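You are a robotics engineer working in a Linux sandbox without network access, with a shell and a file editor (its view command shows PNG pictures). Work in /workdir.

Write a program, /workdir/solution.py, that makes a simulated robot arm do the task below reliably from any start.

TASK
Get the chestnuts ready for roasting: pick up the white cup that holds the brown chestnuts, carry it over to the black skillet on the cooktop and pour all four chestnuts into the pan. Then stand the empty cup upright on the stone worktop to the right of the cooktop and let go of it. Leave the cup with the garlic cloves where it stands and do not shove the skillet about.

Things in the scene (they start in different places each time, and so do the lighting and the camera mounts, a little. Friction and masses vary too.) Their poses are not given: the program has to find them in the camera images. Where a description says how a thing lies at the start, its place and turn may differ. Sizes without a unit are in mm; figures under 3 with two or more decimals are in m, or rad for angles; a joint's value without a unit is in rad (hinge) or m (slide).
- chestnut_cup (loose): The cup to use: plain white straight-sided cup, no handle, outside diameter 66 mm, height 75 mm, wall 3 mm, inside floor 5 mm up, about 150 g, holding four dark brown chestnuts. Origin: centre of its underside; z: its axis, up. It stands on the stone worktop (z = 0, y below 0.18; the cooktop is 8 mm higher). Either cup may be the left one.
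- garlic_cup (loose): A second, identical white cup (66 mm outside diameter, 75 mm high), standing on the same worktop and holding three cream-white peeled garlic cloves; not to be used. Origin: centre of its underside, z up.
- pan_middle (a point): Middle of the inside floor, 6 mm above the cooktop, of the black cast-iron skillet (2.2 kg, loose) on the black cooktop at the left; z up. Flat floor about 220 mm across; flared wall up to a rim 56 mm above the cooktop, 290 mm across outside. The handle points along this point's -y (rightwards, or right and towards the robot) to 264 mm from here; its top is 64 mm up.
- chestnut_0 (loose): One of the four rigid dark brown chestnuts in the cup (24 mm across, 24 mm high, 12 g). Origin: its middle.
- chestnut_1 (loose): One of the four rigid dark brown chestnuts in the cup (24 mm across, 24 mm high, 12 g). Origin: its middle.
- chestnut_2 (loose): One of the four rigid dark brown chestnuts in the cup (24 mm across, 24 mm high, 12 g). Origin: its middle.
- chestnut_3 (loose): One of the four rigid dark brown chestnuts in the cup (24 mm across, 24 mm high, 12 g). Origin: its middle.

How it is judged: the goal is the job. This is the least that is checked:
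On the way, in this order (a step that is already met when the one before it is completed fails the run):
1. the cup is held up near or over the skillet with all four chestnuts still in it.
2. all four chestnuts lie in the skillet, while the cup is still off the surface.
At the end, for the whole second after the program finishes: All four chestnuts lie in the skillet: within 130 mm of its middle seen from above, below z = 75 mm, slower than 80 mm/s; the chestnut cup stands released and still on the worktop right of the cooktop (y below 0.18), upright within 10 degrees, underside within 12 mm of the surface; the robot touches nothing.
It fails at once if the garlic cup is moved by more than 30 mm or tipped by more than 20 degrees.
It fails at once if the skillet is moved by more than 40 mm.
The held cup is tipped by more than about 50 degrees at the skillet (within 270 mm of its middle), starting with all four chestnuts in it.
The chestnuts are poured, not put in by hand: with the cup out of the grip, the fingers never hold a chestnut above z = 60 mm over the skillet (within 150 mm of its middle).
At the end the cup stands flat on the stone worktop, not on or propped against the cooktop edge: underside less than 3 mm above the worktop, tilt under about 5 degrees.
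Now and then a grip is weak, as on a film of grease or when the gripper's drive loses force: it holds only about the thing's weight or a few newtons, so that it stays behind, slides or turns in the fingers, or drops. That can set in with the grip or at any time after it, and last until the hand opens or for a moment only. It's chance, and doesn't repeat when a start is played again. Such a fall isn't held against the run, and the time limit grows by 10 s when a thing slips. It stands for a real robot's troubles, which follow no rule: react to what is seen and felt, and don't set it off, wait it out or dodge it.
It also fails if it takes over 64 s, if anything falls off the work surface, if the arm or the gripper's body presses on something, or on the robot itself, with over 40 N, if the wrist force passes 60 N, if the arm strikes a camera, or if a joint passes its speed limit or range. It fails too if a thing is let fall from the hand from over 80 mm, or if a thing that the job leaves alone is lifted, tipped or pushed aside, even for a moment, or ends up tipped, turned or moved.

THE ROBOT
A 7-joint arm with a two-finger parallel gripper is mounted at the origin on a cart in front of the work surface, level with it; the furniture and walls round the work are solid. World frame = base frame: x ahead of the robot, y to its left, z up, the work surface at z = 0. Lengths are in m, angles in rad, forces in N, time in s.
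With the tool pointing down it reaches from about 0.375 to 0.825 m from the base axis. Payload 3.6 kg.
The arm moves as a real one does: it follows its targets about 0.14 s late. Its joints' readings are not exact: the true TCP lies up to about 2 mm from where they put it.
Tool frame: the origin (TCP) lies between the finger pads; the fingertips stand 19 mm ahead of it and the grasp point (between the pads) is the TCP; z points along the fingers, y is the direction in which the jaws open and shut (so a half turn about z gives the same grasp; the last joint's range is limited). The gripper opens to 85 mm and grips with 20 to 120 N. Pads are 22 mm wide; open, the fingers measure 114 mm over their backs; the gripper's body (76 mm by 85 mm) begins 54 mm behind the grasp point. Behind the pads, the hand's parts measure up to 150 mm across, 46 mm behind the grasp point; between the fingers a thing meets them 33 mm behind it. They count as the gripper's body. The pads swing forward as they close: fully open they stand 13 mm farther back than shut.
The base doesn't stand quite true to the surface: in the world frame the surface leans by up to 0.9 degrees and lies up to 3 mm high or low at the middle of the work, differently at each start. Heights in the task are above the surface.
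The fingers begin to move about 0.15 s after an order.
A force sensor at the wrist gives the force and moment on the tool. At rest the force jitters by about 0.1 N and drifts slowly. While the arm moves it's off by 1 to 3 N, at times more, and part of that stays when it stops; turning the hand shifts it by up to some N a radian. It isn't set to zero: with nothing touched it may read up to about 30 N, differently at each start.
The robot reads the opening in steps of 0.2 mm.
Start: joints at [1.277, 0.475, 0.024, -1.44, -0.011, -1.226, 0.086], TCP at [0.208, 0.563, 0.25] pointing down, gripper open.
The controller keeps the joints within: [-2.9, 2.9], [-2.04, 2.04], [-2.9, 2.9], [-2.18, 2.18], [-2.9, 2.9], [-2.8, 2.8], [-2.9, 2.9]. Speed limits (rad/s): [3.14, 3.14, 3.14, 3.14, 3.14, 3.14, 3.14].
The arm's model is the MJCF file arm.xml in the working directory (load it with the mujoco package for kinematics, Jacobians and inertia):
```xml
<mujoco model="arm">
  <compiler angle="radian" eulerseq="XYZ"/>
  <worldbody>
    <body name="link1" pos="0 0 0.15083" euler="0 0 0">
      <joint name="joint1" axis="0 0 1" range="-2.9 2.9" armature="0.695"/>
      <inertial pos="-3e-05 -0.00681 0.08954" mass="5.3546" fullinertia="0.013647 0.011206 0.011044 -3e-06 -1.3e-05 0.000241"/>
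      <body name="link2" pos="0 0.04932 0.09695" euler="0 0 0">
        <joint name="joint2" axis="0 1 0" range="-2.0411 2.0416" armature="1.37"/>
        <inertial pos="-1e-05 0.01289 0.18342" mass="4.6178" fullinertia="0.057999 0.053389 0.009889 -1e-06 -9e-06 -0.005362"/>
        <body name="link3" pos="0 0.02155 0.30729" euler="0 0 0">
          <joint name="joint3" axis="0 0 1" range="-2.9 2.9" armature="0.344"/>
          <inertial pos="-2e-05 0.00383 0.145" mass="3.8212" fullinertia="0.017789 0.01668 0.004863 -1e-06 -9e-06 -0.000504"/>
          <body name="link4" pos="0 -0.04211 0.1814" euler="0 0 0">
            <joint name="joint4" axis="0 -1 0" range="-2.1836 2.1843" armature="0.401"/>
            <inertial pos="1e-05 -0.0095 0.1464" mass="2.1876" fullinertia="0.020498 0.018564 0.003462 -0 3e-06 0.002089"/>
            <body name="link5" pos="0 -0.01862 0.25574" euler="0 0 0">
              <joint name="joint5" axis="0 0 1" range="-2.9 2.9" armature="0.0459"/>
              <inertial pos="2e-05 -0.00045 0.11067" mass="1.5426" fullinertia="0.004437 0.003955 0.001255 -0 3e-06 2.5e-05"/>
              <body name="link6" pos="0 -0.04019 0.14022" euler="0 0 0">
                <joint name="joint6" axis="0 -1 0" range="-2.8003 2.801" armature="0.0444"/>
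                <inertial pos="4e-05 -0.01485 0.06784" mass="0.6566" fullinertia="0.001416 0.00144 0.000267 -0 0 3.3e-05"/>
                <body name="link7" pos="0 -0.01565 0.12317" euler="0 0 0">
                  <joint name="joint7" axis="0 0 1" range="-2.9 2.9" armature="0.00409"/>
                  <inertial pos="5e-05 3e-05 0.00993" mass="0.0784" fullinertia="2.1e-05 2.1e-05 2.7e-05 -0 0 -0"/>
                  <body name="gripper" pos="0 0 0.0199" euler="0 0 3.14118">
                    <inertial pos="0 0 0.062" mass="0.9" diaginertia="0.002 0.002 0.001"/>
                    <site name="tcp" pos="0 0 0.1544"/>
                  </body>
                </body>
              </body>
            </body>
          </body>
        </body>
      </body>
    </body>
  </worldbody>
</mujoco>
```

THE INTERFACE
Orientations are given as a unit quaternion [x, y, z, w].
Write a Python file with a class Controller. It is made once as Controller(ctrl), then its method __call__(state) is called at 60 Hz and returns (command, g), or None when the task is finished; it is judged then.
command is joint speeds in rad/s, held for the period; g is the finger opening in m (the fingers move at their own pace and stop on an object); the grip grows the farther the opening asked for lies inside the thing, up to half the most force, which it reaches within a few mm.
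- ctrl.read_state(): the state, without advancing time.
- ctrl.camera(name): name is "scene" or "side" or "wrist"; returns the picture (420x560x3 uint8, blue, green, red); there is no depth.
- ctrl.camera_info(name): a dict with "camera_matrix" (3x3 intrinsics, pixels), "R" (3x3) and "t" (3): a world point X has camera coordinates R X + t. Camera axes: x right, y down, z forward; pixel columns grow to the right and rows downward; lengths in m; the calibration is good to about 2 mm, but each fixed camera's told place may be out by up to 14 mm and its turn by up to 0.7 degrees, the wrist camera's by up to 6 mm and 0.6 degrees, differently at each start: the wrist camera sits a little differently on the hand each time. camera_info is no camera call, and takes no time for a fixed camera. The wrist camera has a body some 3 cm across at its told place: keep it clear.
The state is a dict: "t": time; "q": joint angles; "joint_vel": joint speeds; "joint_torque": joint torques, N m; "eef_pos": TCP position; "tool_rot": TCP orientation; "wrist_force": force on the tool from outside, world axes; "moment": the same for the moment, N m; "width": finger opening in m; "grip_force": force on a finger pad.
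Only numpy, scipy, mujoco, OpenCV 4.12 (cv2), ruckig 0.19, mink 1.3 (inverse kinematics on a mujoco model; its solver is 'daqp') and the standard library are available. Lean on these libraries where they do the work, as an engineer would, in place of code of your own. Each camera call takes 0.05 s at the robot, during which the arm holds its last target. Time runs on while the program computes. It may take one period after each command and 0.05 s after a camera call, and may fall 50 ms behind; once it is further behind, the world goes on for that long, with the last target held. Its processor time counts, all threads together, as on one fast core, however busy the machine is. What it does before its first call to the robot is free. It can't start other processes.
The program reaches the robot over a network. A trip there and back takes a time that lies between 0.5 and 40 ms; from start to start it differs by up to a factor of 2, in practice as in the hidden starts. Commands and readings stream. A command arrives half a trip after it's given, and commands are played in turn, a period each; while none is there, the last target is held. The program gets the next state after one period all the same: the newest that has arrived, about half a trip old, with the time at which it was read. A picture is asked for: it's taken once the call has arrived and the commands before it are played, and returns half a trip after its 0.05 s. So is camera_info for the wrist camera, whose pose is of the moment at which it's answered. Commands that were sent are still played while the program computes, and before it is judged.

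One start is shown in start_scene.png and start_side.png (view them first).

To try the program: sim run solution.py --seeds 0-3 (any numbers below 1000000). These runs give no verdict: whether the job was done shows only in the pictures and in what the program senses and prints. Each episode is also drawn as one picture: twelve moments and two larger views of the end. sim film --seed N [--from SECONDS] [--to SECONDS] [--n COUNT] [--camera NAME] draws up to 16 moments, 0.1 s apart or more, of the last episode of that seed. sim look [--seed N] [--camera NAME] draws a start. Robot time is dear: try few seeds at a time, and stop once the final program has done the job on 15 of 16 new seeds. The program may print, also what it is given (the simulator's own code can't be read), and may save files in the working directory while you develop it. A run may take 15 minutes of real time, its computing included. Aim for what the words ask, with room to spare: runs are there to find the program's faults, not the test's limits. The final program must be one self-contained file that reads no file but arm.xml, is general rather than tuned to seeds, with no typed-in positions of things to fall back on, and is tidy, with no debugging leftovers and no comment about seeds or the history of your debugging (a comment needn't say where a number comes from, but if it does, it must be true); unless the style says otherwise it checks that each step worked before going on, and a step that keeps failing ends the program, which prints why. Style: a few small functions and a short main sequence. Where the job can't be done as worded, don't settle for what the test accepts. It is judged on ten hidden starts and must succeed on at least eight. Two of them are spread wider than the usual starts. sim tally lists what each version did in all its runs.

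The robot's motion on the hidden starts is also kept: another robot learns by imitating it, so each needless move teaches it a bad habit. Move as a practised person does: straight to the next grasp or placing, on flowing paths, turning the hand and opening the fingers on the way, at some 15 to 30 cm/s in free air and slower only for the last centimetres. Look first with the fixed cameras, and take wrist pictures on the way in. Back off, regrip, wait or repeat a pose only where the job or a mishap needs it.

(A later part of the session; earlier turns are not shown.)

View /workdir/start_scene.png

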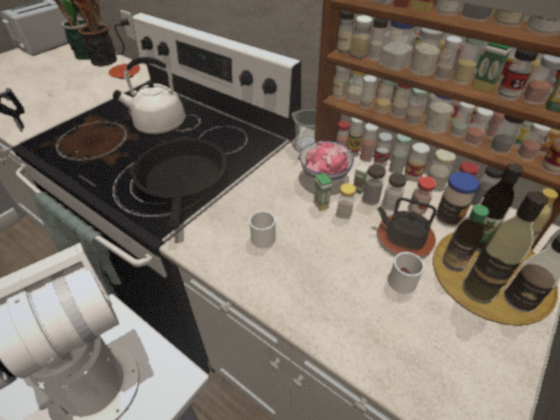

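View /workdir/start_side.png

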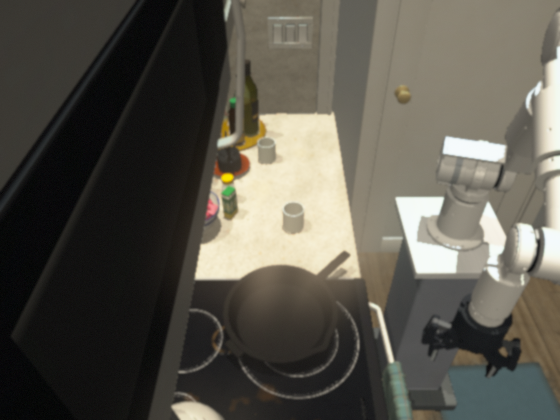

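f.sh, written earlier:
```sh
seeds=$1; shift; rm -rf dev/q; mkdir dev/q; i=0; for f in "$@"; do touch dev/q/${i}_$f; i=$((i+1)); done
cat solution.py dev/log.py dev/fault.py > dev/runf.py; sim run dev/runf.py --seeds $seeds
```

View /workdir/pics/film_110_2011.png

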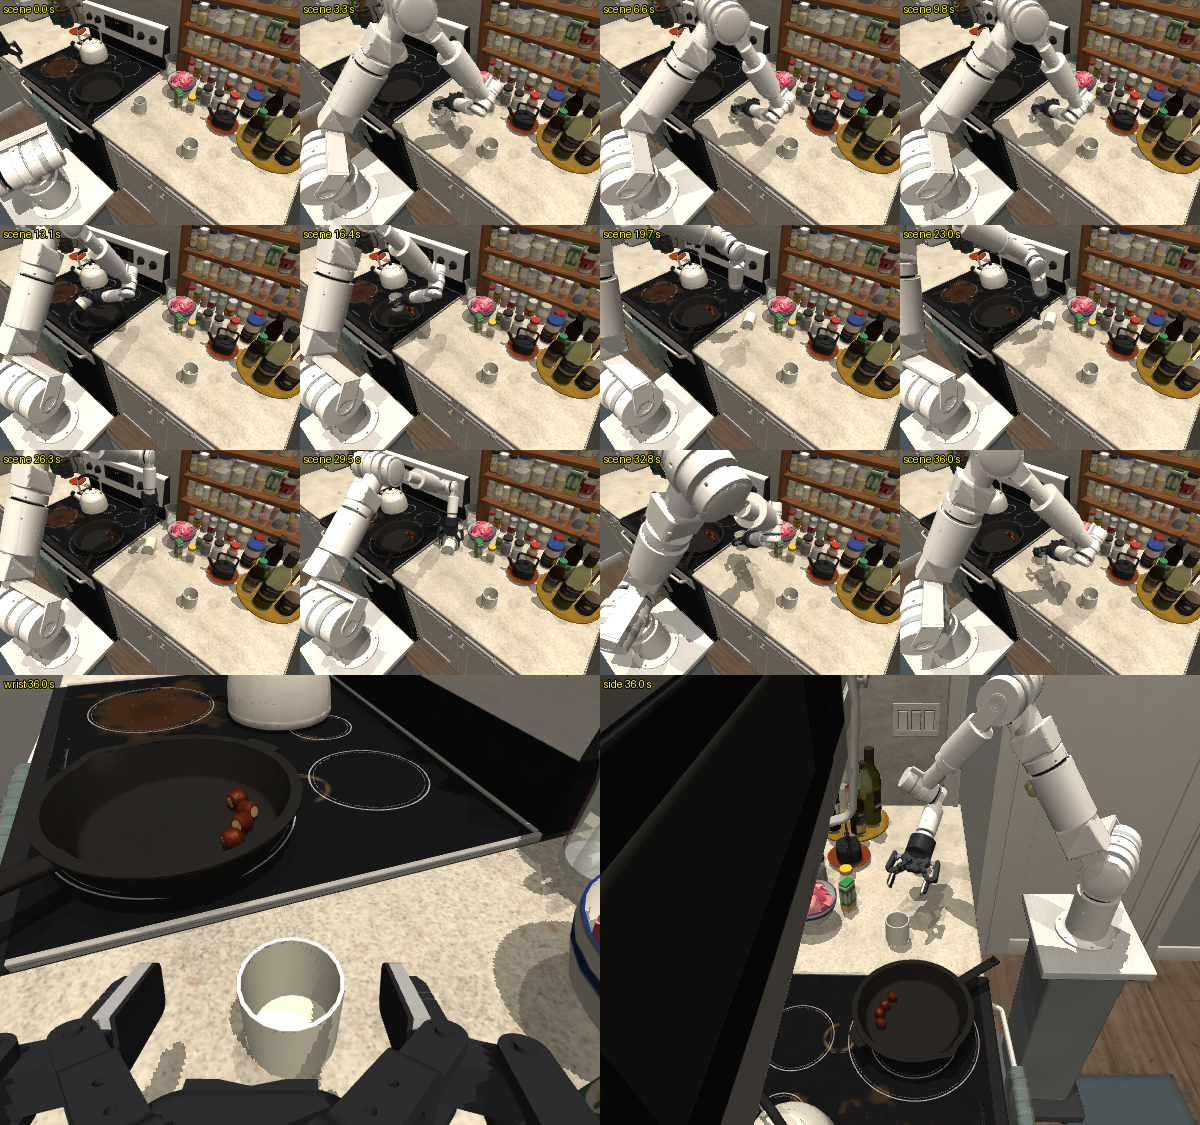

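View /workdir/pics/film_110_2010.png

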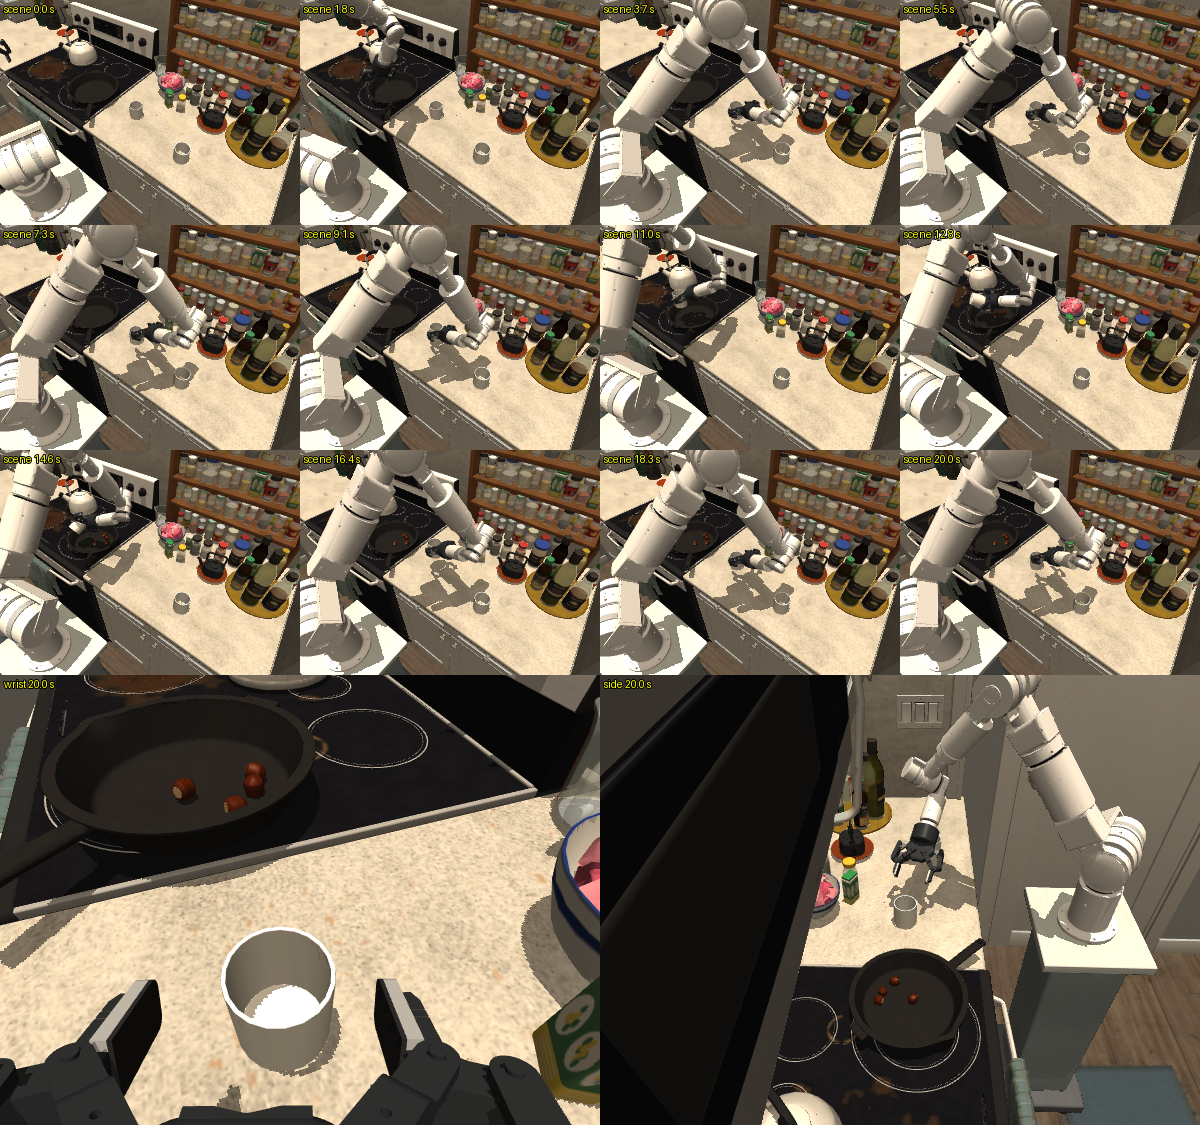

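```bash
cd /workdir && sim film --seed 2011 --from 14.5 --to 18.3 --n 16 --camera wrist; sim film --seed 2011 --from 15.5 --to 18.5 --n 16 --camera side; sed -n 310,412p solution.py
```

```text
picture: /workdir/pics/part_4_2011.png
picture: /workdir/pics/part_5_2011.png

def mouth_in_hand(holds):
    """Middles and radial directions of held cups' mouths, in the tool frame."""
    x, z, slant = np.atleast_2d(holds).T[:, :, None]
    cos, sin = spokes(32).T[:2]
    return np.c_[x, 0 * x, z], np.stack([cos * np.sin(slant), sin + 0 * slant, cos * np.cos(slant)], -1)


def fit_mouth(view, expected, half=0.0075, step=0.0015, turn=0.14):
    """The hold near the expected one whose rim fits best, and its score."""
    holds = expected + grid(span(half, step), span(half, step), span(turn, 0.14)).reshape(-1, 3)
    hold = best(holds, rim_scores(view, *mouth_in_hand(holds), 0.003))
    holds = hold + grid(span(0.0028, 0.0007), span(0.0028, 0.0007), span(0.14, 0.035)).reshape(-1, 3)
    scores = rim_scores(view, *mouth_in_hand(holds), 0.002)
    return Hold(*peak(holds, scores)), scores.max()


def held_outline_scores(view, holds, gap):
    axes = heading(-holds[:, 2])[:, [X, Z, Y]]
    return outline_scores(view, mouth_in_hand(holds)[0] - CUP_H / 2 * axes, axes, gap)


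def fit_turned_cup(view):
    """The hold of a cup that has swung its mouth towards the palm, by its outline, and its score."""
    hold = np.array([0.005, -0.02, 1.7])
    for half, step, turn, turn_step, gap in ((0.027, 0.003, 0.7, 0.1, 0.003), (0.004, 0.001, 0.15, 0.03, 0.0012)):
        holds = hold + grid(span(half, step), span(half, step), span(turn, turn_step)).reshape(-1, 3)
        scores = held_outline_scores(view, holds, gap)
        hold = best(holds, scores)
    return Hold(*peak(holds, scores)), scores.max()


def find_hold(view, expected):
    """How the cup sits between the pads, or None. The search widens only if it isn't about as expected."""
    hold, score = fit_mouth(view, expected)
    if score < 0.85:
        # A rim looks the same when mirrored about the line of sight: the outline tells the two apart.
        far = fit_mouth(view, expected, 0.04, 0.0025, 0.7)
        x, z, slant = far[0]
        mirrored = Hold(x, z, 2 * np.arctan2(z - view.eye[Z], view.eye[X] - x) - slant)
        fits = far, fit_mouth(view, mirrored), fit_turned_cup(view)
        holds = np.array([other for other, other_score in fits if other_score > max(score + 0.08, 0.78)])
        if len(holds):
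            turned = abs(holds[:, 2] - expected.slant)
            return Hold(*best(holds, held_outline_scores(view, holds, 0.003) - 0.15 * turned))
    return hold if score > SEATED else None


def holds_chestnuts(view, hold):
    middle, rays = mouth_in_hand(hold)
    return redness(view, middle, rays) > BROWN


def count_chestnuts(view, pan):
    """Brown patches of a chestnut's size in the skillet."""
    points = pan * [1, 1, 0] + grid(span(0.13, 0.002), span(0.13, 0.002), [PAN_FLOOR_Z + 0.012])[:, :, 0]
    bgr = view.sample(points, view.image) + 5.
    red = np.log(bgr[..., 2] / bgr[..., 0])
    brown = np.float32((red > np.median(red) + 0.35) & (apart(points, pan) < 0.13))
    count = 0
    while (cover := cv2.blur(brown, (9, 9))).max() > 0.45:
        brown[apart(points, best(points, cover)) < 0.016] = 0
        count += 1
    return count


# ---------------------------------------------------------------- the arm

class Arm:
    """Follows a sum of smooth moves: a move begun before the last has ended rounds the corner."""

    def __init__(self, ctrl):
        self.ctrl = ctrl
        model = mujoco.MjModel.from_xml_path('arm.xml')
        self.joints = mink.Configuration(model)
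        self.hand_task = mink.FrameTask('tcp', 'site', 1.0, 0.3, lm_damping=1e-3)
        self.elbow_task = mink.PostureTask(model, cost=[0, 0, 0.02, 0, 0, 0, 0])
        self.limits = [mink.ConfigurationLimit(model, min_distance_from_limits=0.03),
                       mink.VelocityLimit(model, {f'joint{i}': 2.0 for i in range(1, 8)})]
        self.moves, self.sent = [], deque(maxlen=15)
        self.opening, self.holding = OPEN, False
        self.state = self.pose = self.goal = self.mount = None

    def begin(self):
        """Take over the start pose and calibrate the wrist camera against the open fingers."""
        R, position = Rotation.from_quat(self.state['tool_rot']).as_matrix(), self.state['eef_pos']
        self.joints.update(self.state['q'])
        self.pose = self.goal = np.r_[position, bearing(R[:, 0]), np.pi / 2, 0, self.state['q'][2]]
        info = self.ctrl.camera_info('wrist')
        K, turn, shift = self.mount = info['camera_matrix'], info['R'] @ R, info['R'] @ position + info['t']
        self.mount = K, turn, shift + turn @ find_pads(self.hand_view())

    def go(self, goal, speed=0.3, turn=1.4, ramp=0.45, bow=np.zeros(7)):
        """Add a move to goal; halfway it lies off the straight line by bow."""
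        change = goal - self.goal
        length = max(np.linalg.norm(change[:3] + k * bow[:3]) for k in (-2.5, 2.5))
        rate = 1 / max(length / speed, np.abs(change[3:]).max() / turn, 0.05)
        request, profile = ruckig.InputParameter(1), ruckig.Trajectory(1)
        request.current_position, request.target_position = [0.], [1.]
        request.max_velocity, request.max_acceleration = [rate], [2 * rate / ramp]
        request.max_jerk = [4 * rate / ramp ** 2]
        ruckig.Ruckig(1).calculate(request, profile)
        self.moves.append(Move(change, bow, profile, 0.))
```

View /workdir/pics/part_4_2011.png

View /workdir/pics/part_5_2011.png

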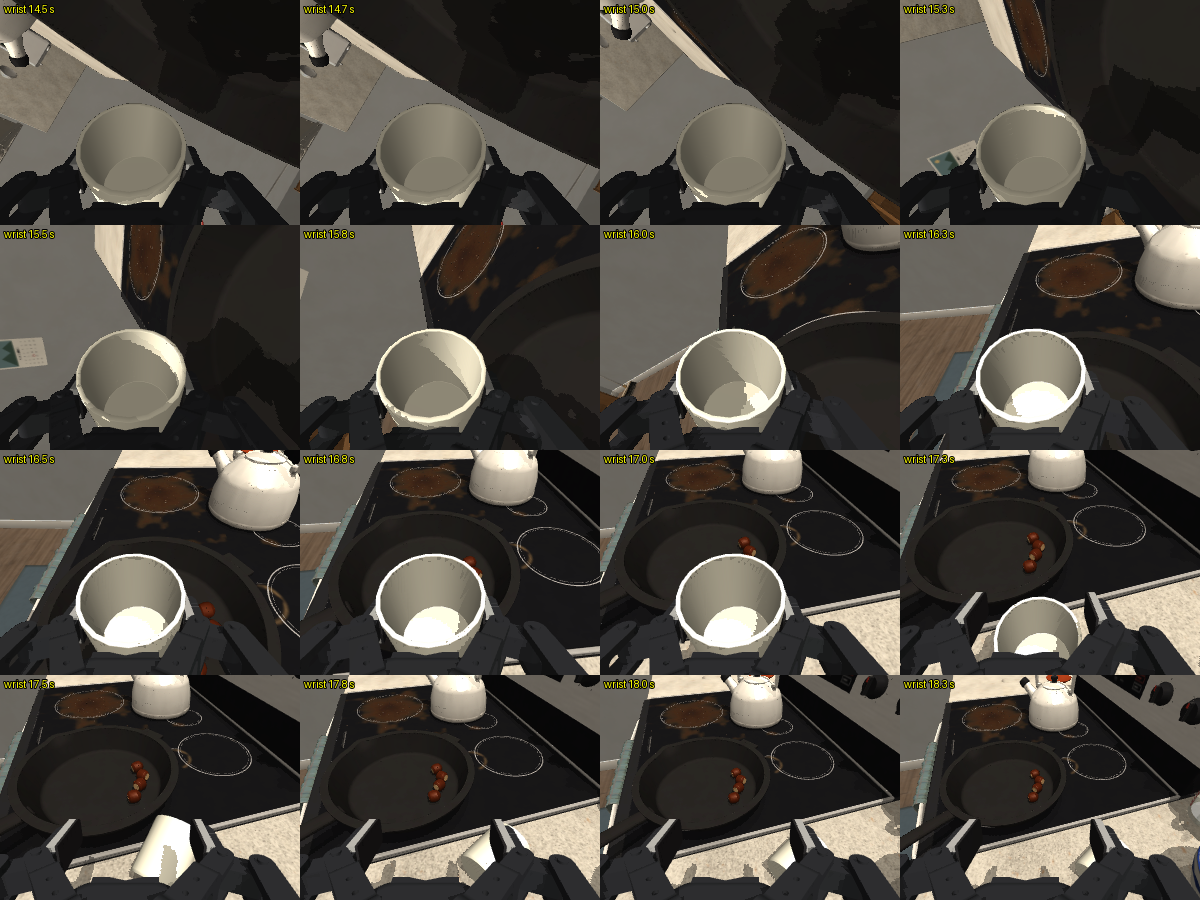

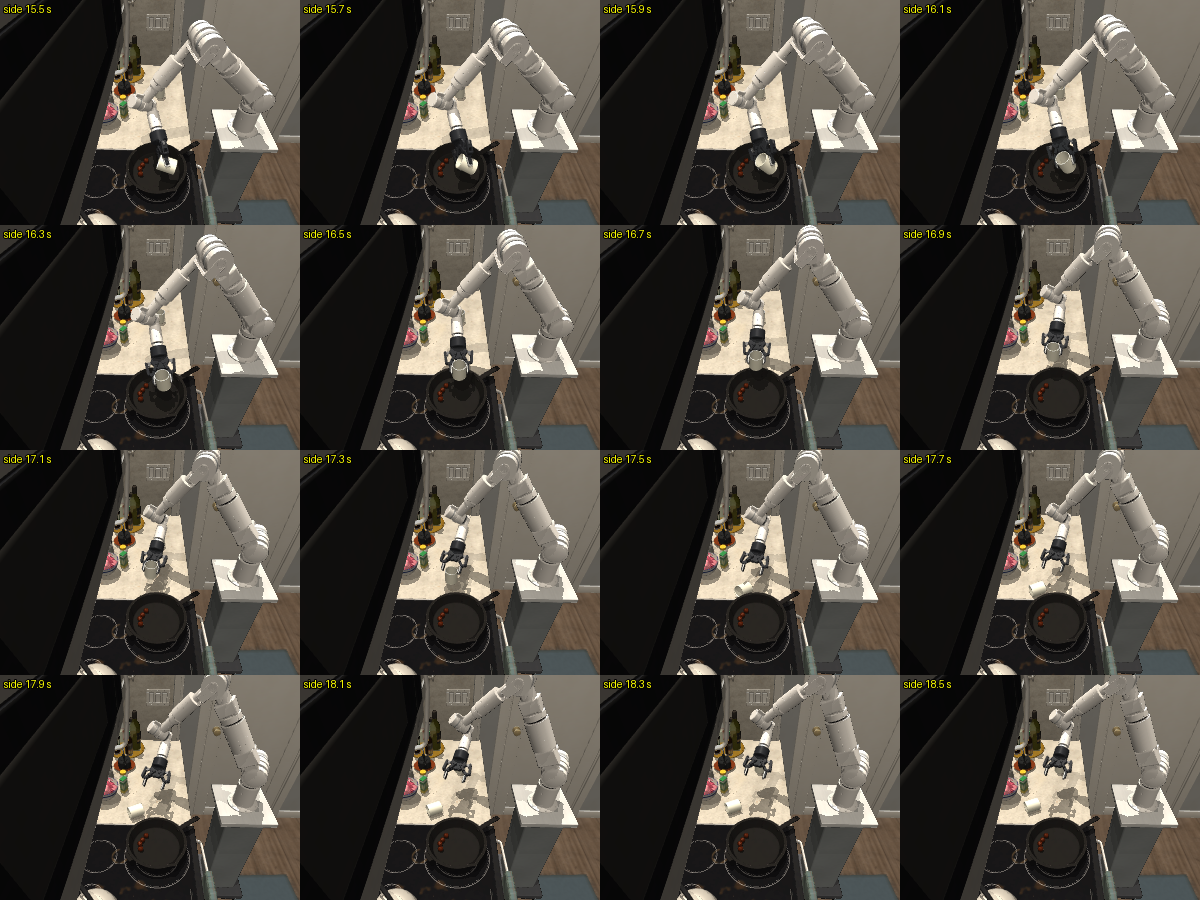

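```bash
cd /workdir && ls dev; cat dev/f.sh; cat dev/sp.py; cat dev/tr.py; ls -t dev/* | head; cat dev/wrap.py 2>/dev/null
```

```text
claimed
ed.py
f.sh
fault.py
g0.pkl
g1.pkl
g10.pkl
g11.pkl
g12.pkl
g13.pkl
g14.pkl
g15.pkl
g16.pkl
g17.pkl
g18.pkl
g19.pkl
g2.pkl
g20.pkl
g21.pkl
g22.pkl
g23.pkl
g24.pkl
g25.pkl
g26.pkl
g27.pkl
g28.pkl
g29.pkl
g3.pkl
g30.pkl
g31.pkl
g32.pkl
g33.pkl
g34.pkl
g35.pkl
g36.pkl
g37.pkl
g38.pkl
g39.pkl
g4.pkl
g40.pkl
g41.pkl
g42.pkl
g43.pkl
g5.pkl
g6.pkl
g7.pkl
g8.pkl
g9.pkl
grab.py
k.py
k2.py
kin.py
log.py
m_scene.png
m_side.png
maps.pk
mont.py
o2.txt
per.py
q
r0.pkl
r1.pkl
r10.pkl
r11.pkl
r12.pkl
r13.pkl
r14.pkl
r15.pkl
r16.pkl
r17.pkl
r18.pkl
r19.pkl
r2.pkl
r20.pkl
r21.pkl
r22.pkl
r23.pkl
r24.pkl
r25.pkl
r26.pkl
r27.pkl
r28.pkl
r29.pkl
r3.pkl
r30.pkl
r31.pkl
r32.pkl
r33.pkl
r34.pkl
r35.pkl
r36.pkl
r37.pkl
r38.pkl
r39.pkl
r4.pkl
r40.pkl
r41.pkl
r42.pkl
r43.pkl
r44.pkl
r45.pkl
r46.pkl
r47.pkl
r48.pkl
r49.pkl
r5.pkl
r6.pkl
r7.pkl
r8.pkl
r9.pkl
run.py
runf.py
show.py
show2.py
show3.py
sp.py
sum.py
t.png
t1.py
t10.py
t11.py
t12.py
t13.py
t14.py
t15.py
t16.py
t17.py
t18.py
t19.py
t2.png
t2.py
t20.py
t21.py
t3.py
t4.py
t5.py
t6.py
t7.py
t8.py
t9.py
top.py
tr.py
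up.py
w.py
seeds=$1; shift; rm -rf dev/q; mkdir dev/q; i=0; for f in "$@"; do touch dev/q/${i}_$f; i=$((i+1)); done
cat solution.py dev/log.py dev/fault.py > dev/runf.py; sim run dev/runf.py --seeds $seeds
import pickle,sys,numpy as np,cv2
from scipy.spatial.transform import Rotation as Ro
ims=[]
for i in sys.argv[1:]:
    L=pickle.load(open(f'dev/r{i}.pkl','rb'));S=L['st'];t=np.array([s['t'] for s in S]);P=np.array([s['eef_pos'] for s in S]);R=Ro.from_quat([s['tool_rot'] for s in S])
    dt=t[3:]-t[:-3];v=np.linalg.norm(P[3:]-P[:-3],axis=1)/dt;w=(R[3:]*R[:-3].inv()).magnitude()/dt
    im=np.full((320,1900,3),255,np.uint8)
    for k in range(21): cv2.line(im,(k*70,0),(k*70,320),(220,220,220));cv2.putText(im,str(k),(k*70,12),0,.4,(0,0,0))
    for k in range(4): cv2.line(im,(0,310-k*80),(1400,310-k*80),(220,220,220))
    for y,c in((v*800,(255,0,0)),(w*100,(0,160,0)),(P[3:,2]*800,(0,0,255))): cv2.polylines(im,[np.c_[t[3:]*70,310-y].astype(np.int32)],False,c)
    cv2.polylines(im,[np.c_[1700-P[:,1]*450,300-(P[:,0]-.15)*450].astype(np.int32)],False,(0,0,0))
    ims.append(im)
cv2.imwrite('dev/t.png',np.vstack(ims))
import pickle,sys,numpy as np
np.set_printoptions(precision=3,suppress=True,linewidth=220)
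L=pickle.load(open(f'dev/r{sys.argv[1]}.pkl','rb')); a,b,n=(map(float,sys.argv[2:5]) if len(sys.argv)>2 else (0,99,20))
f0=L['st'][0]['wrist_force']
for s,p,c in list(zip(L['st'],L['pose'],L['cmd']))[::int(n)]:
    if a<=s['t']<=b: print(f"{s['t']:.2f}",s['eef_pos'],((s['eef_pos']-p[:3])*1e3).round(1),p[3:6].round(2),f"w {s['width']*1e3:.1f} {c[1]*1e3:.0f} g {s['grip_force']:.1f}",(s['wrist_force']-f0).round(1),s['q'][[3,5,6]].round(2))
print([(round(p['before']['t'],3),round(p['st']['t'],3)) for p in L['pics']])
dev/r49.pkl
dev/runf.py
dev/t2.png
dev/t.png
dev/r48.pkl
dev/r47.pkl
dev/r46.pkl
dev/r45.pkl
dev/r44.pkl
dev/r43.pkl
```

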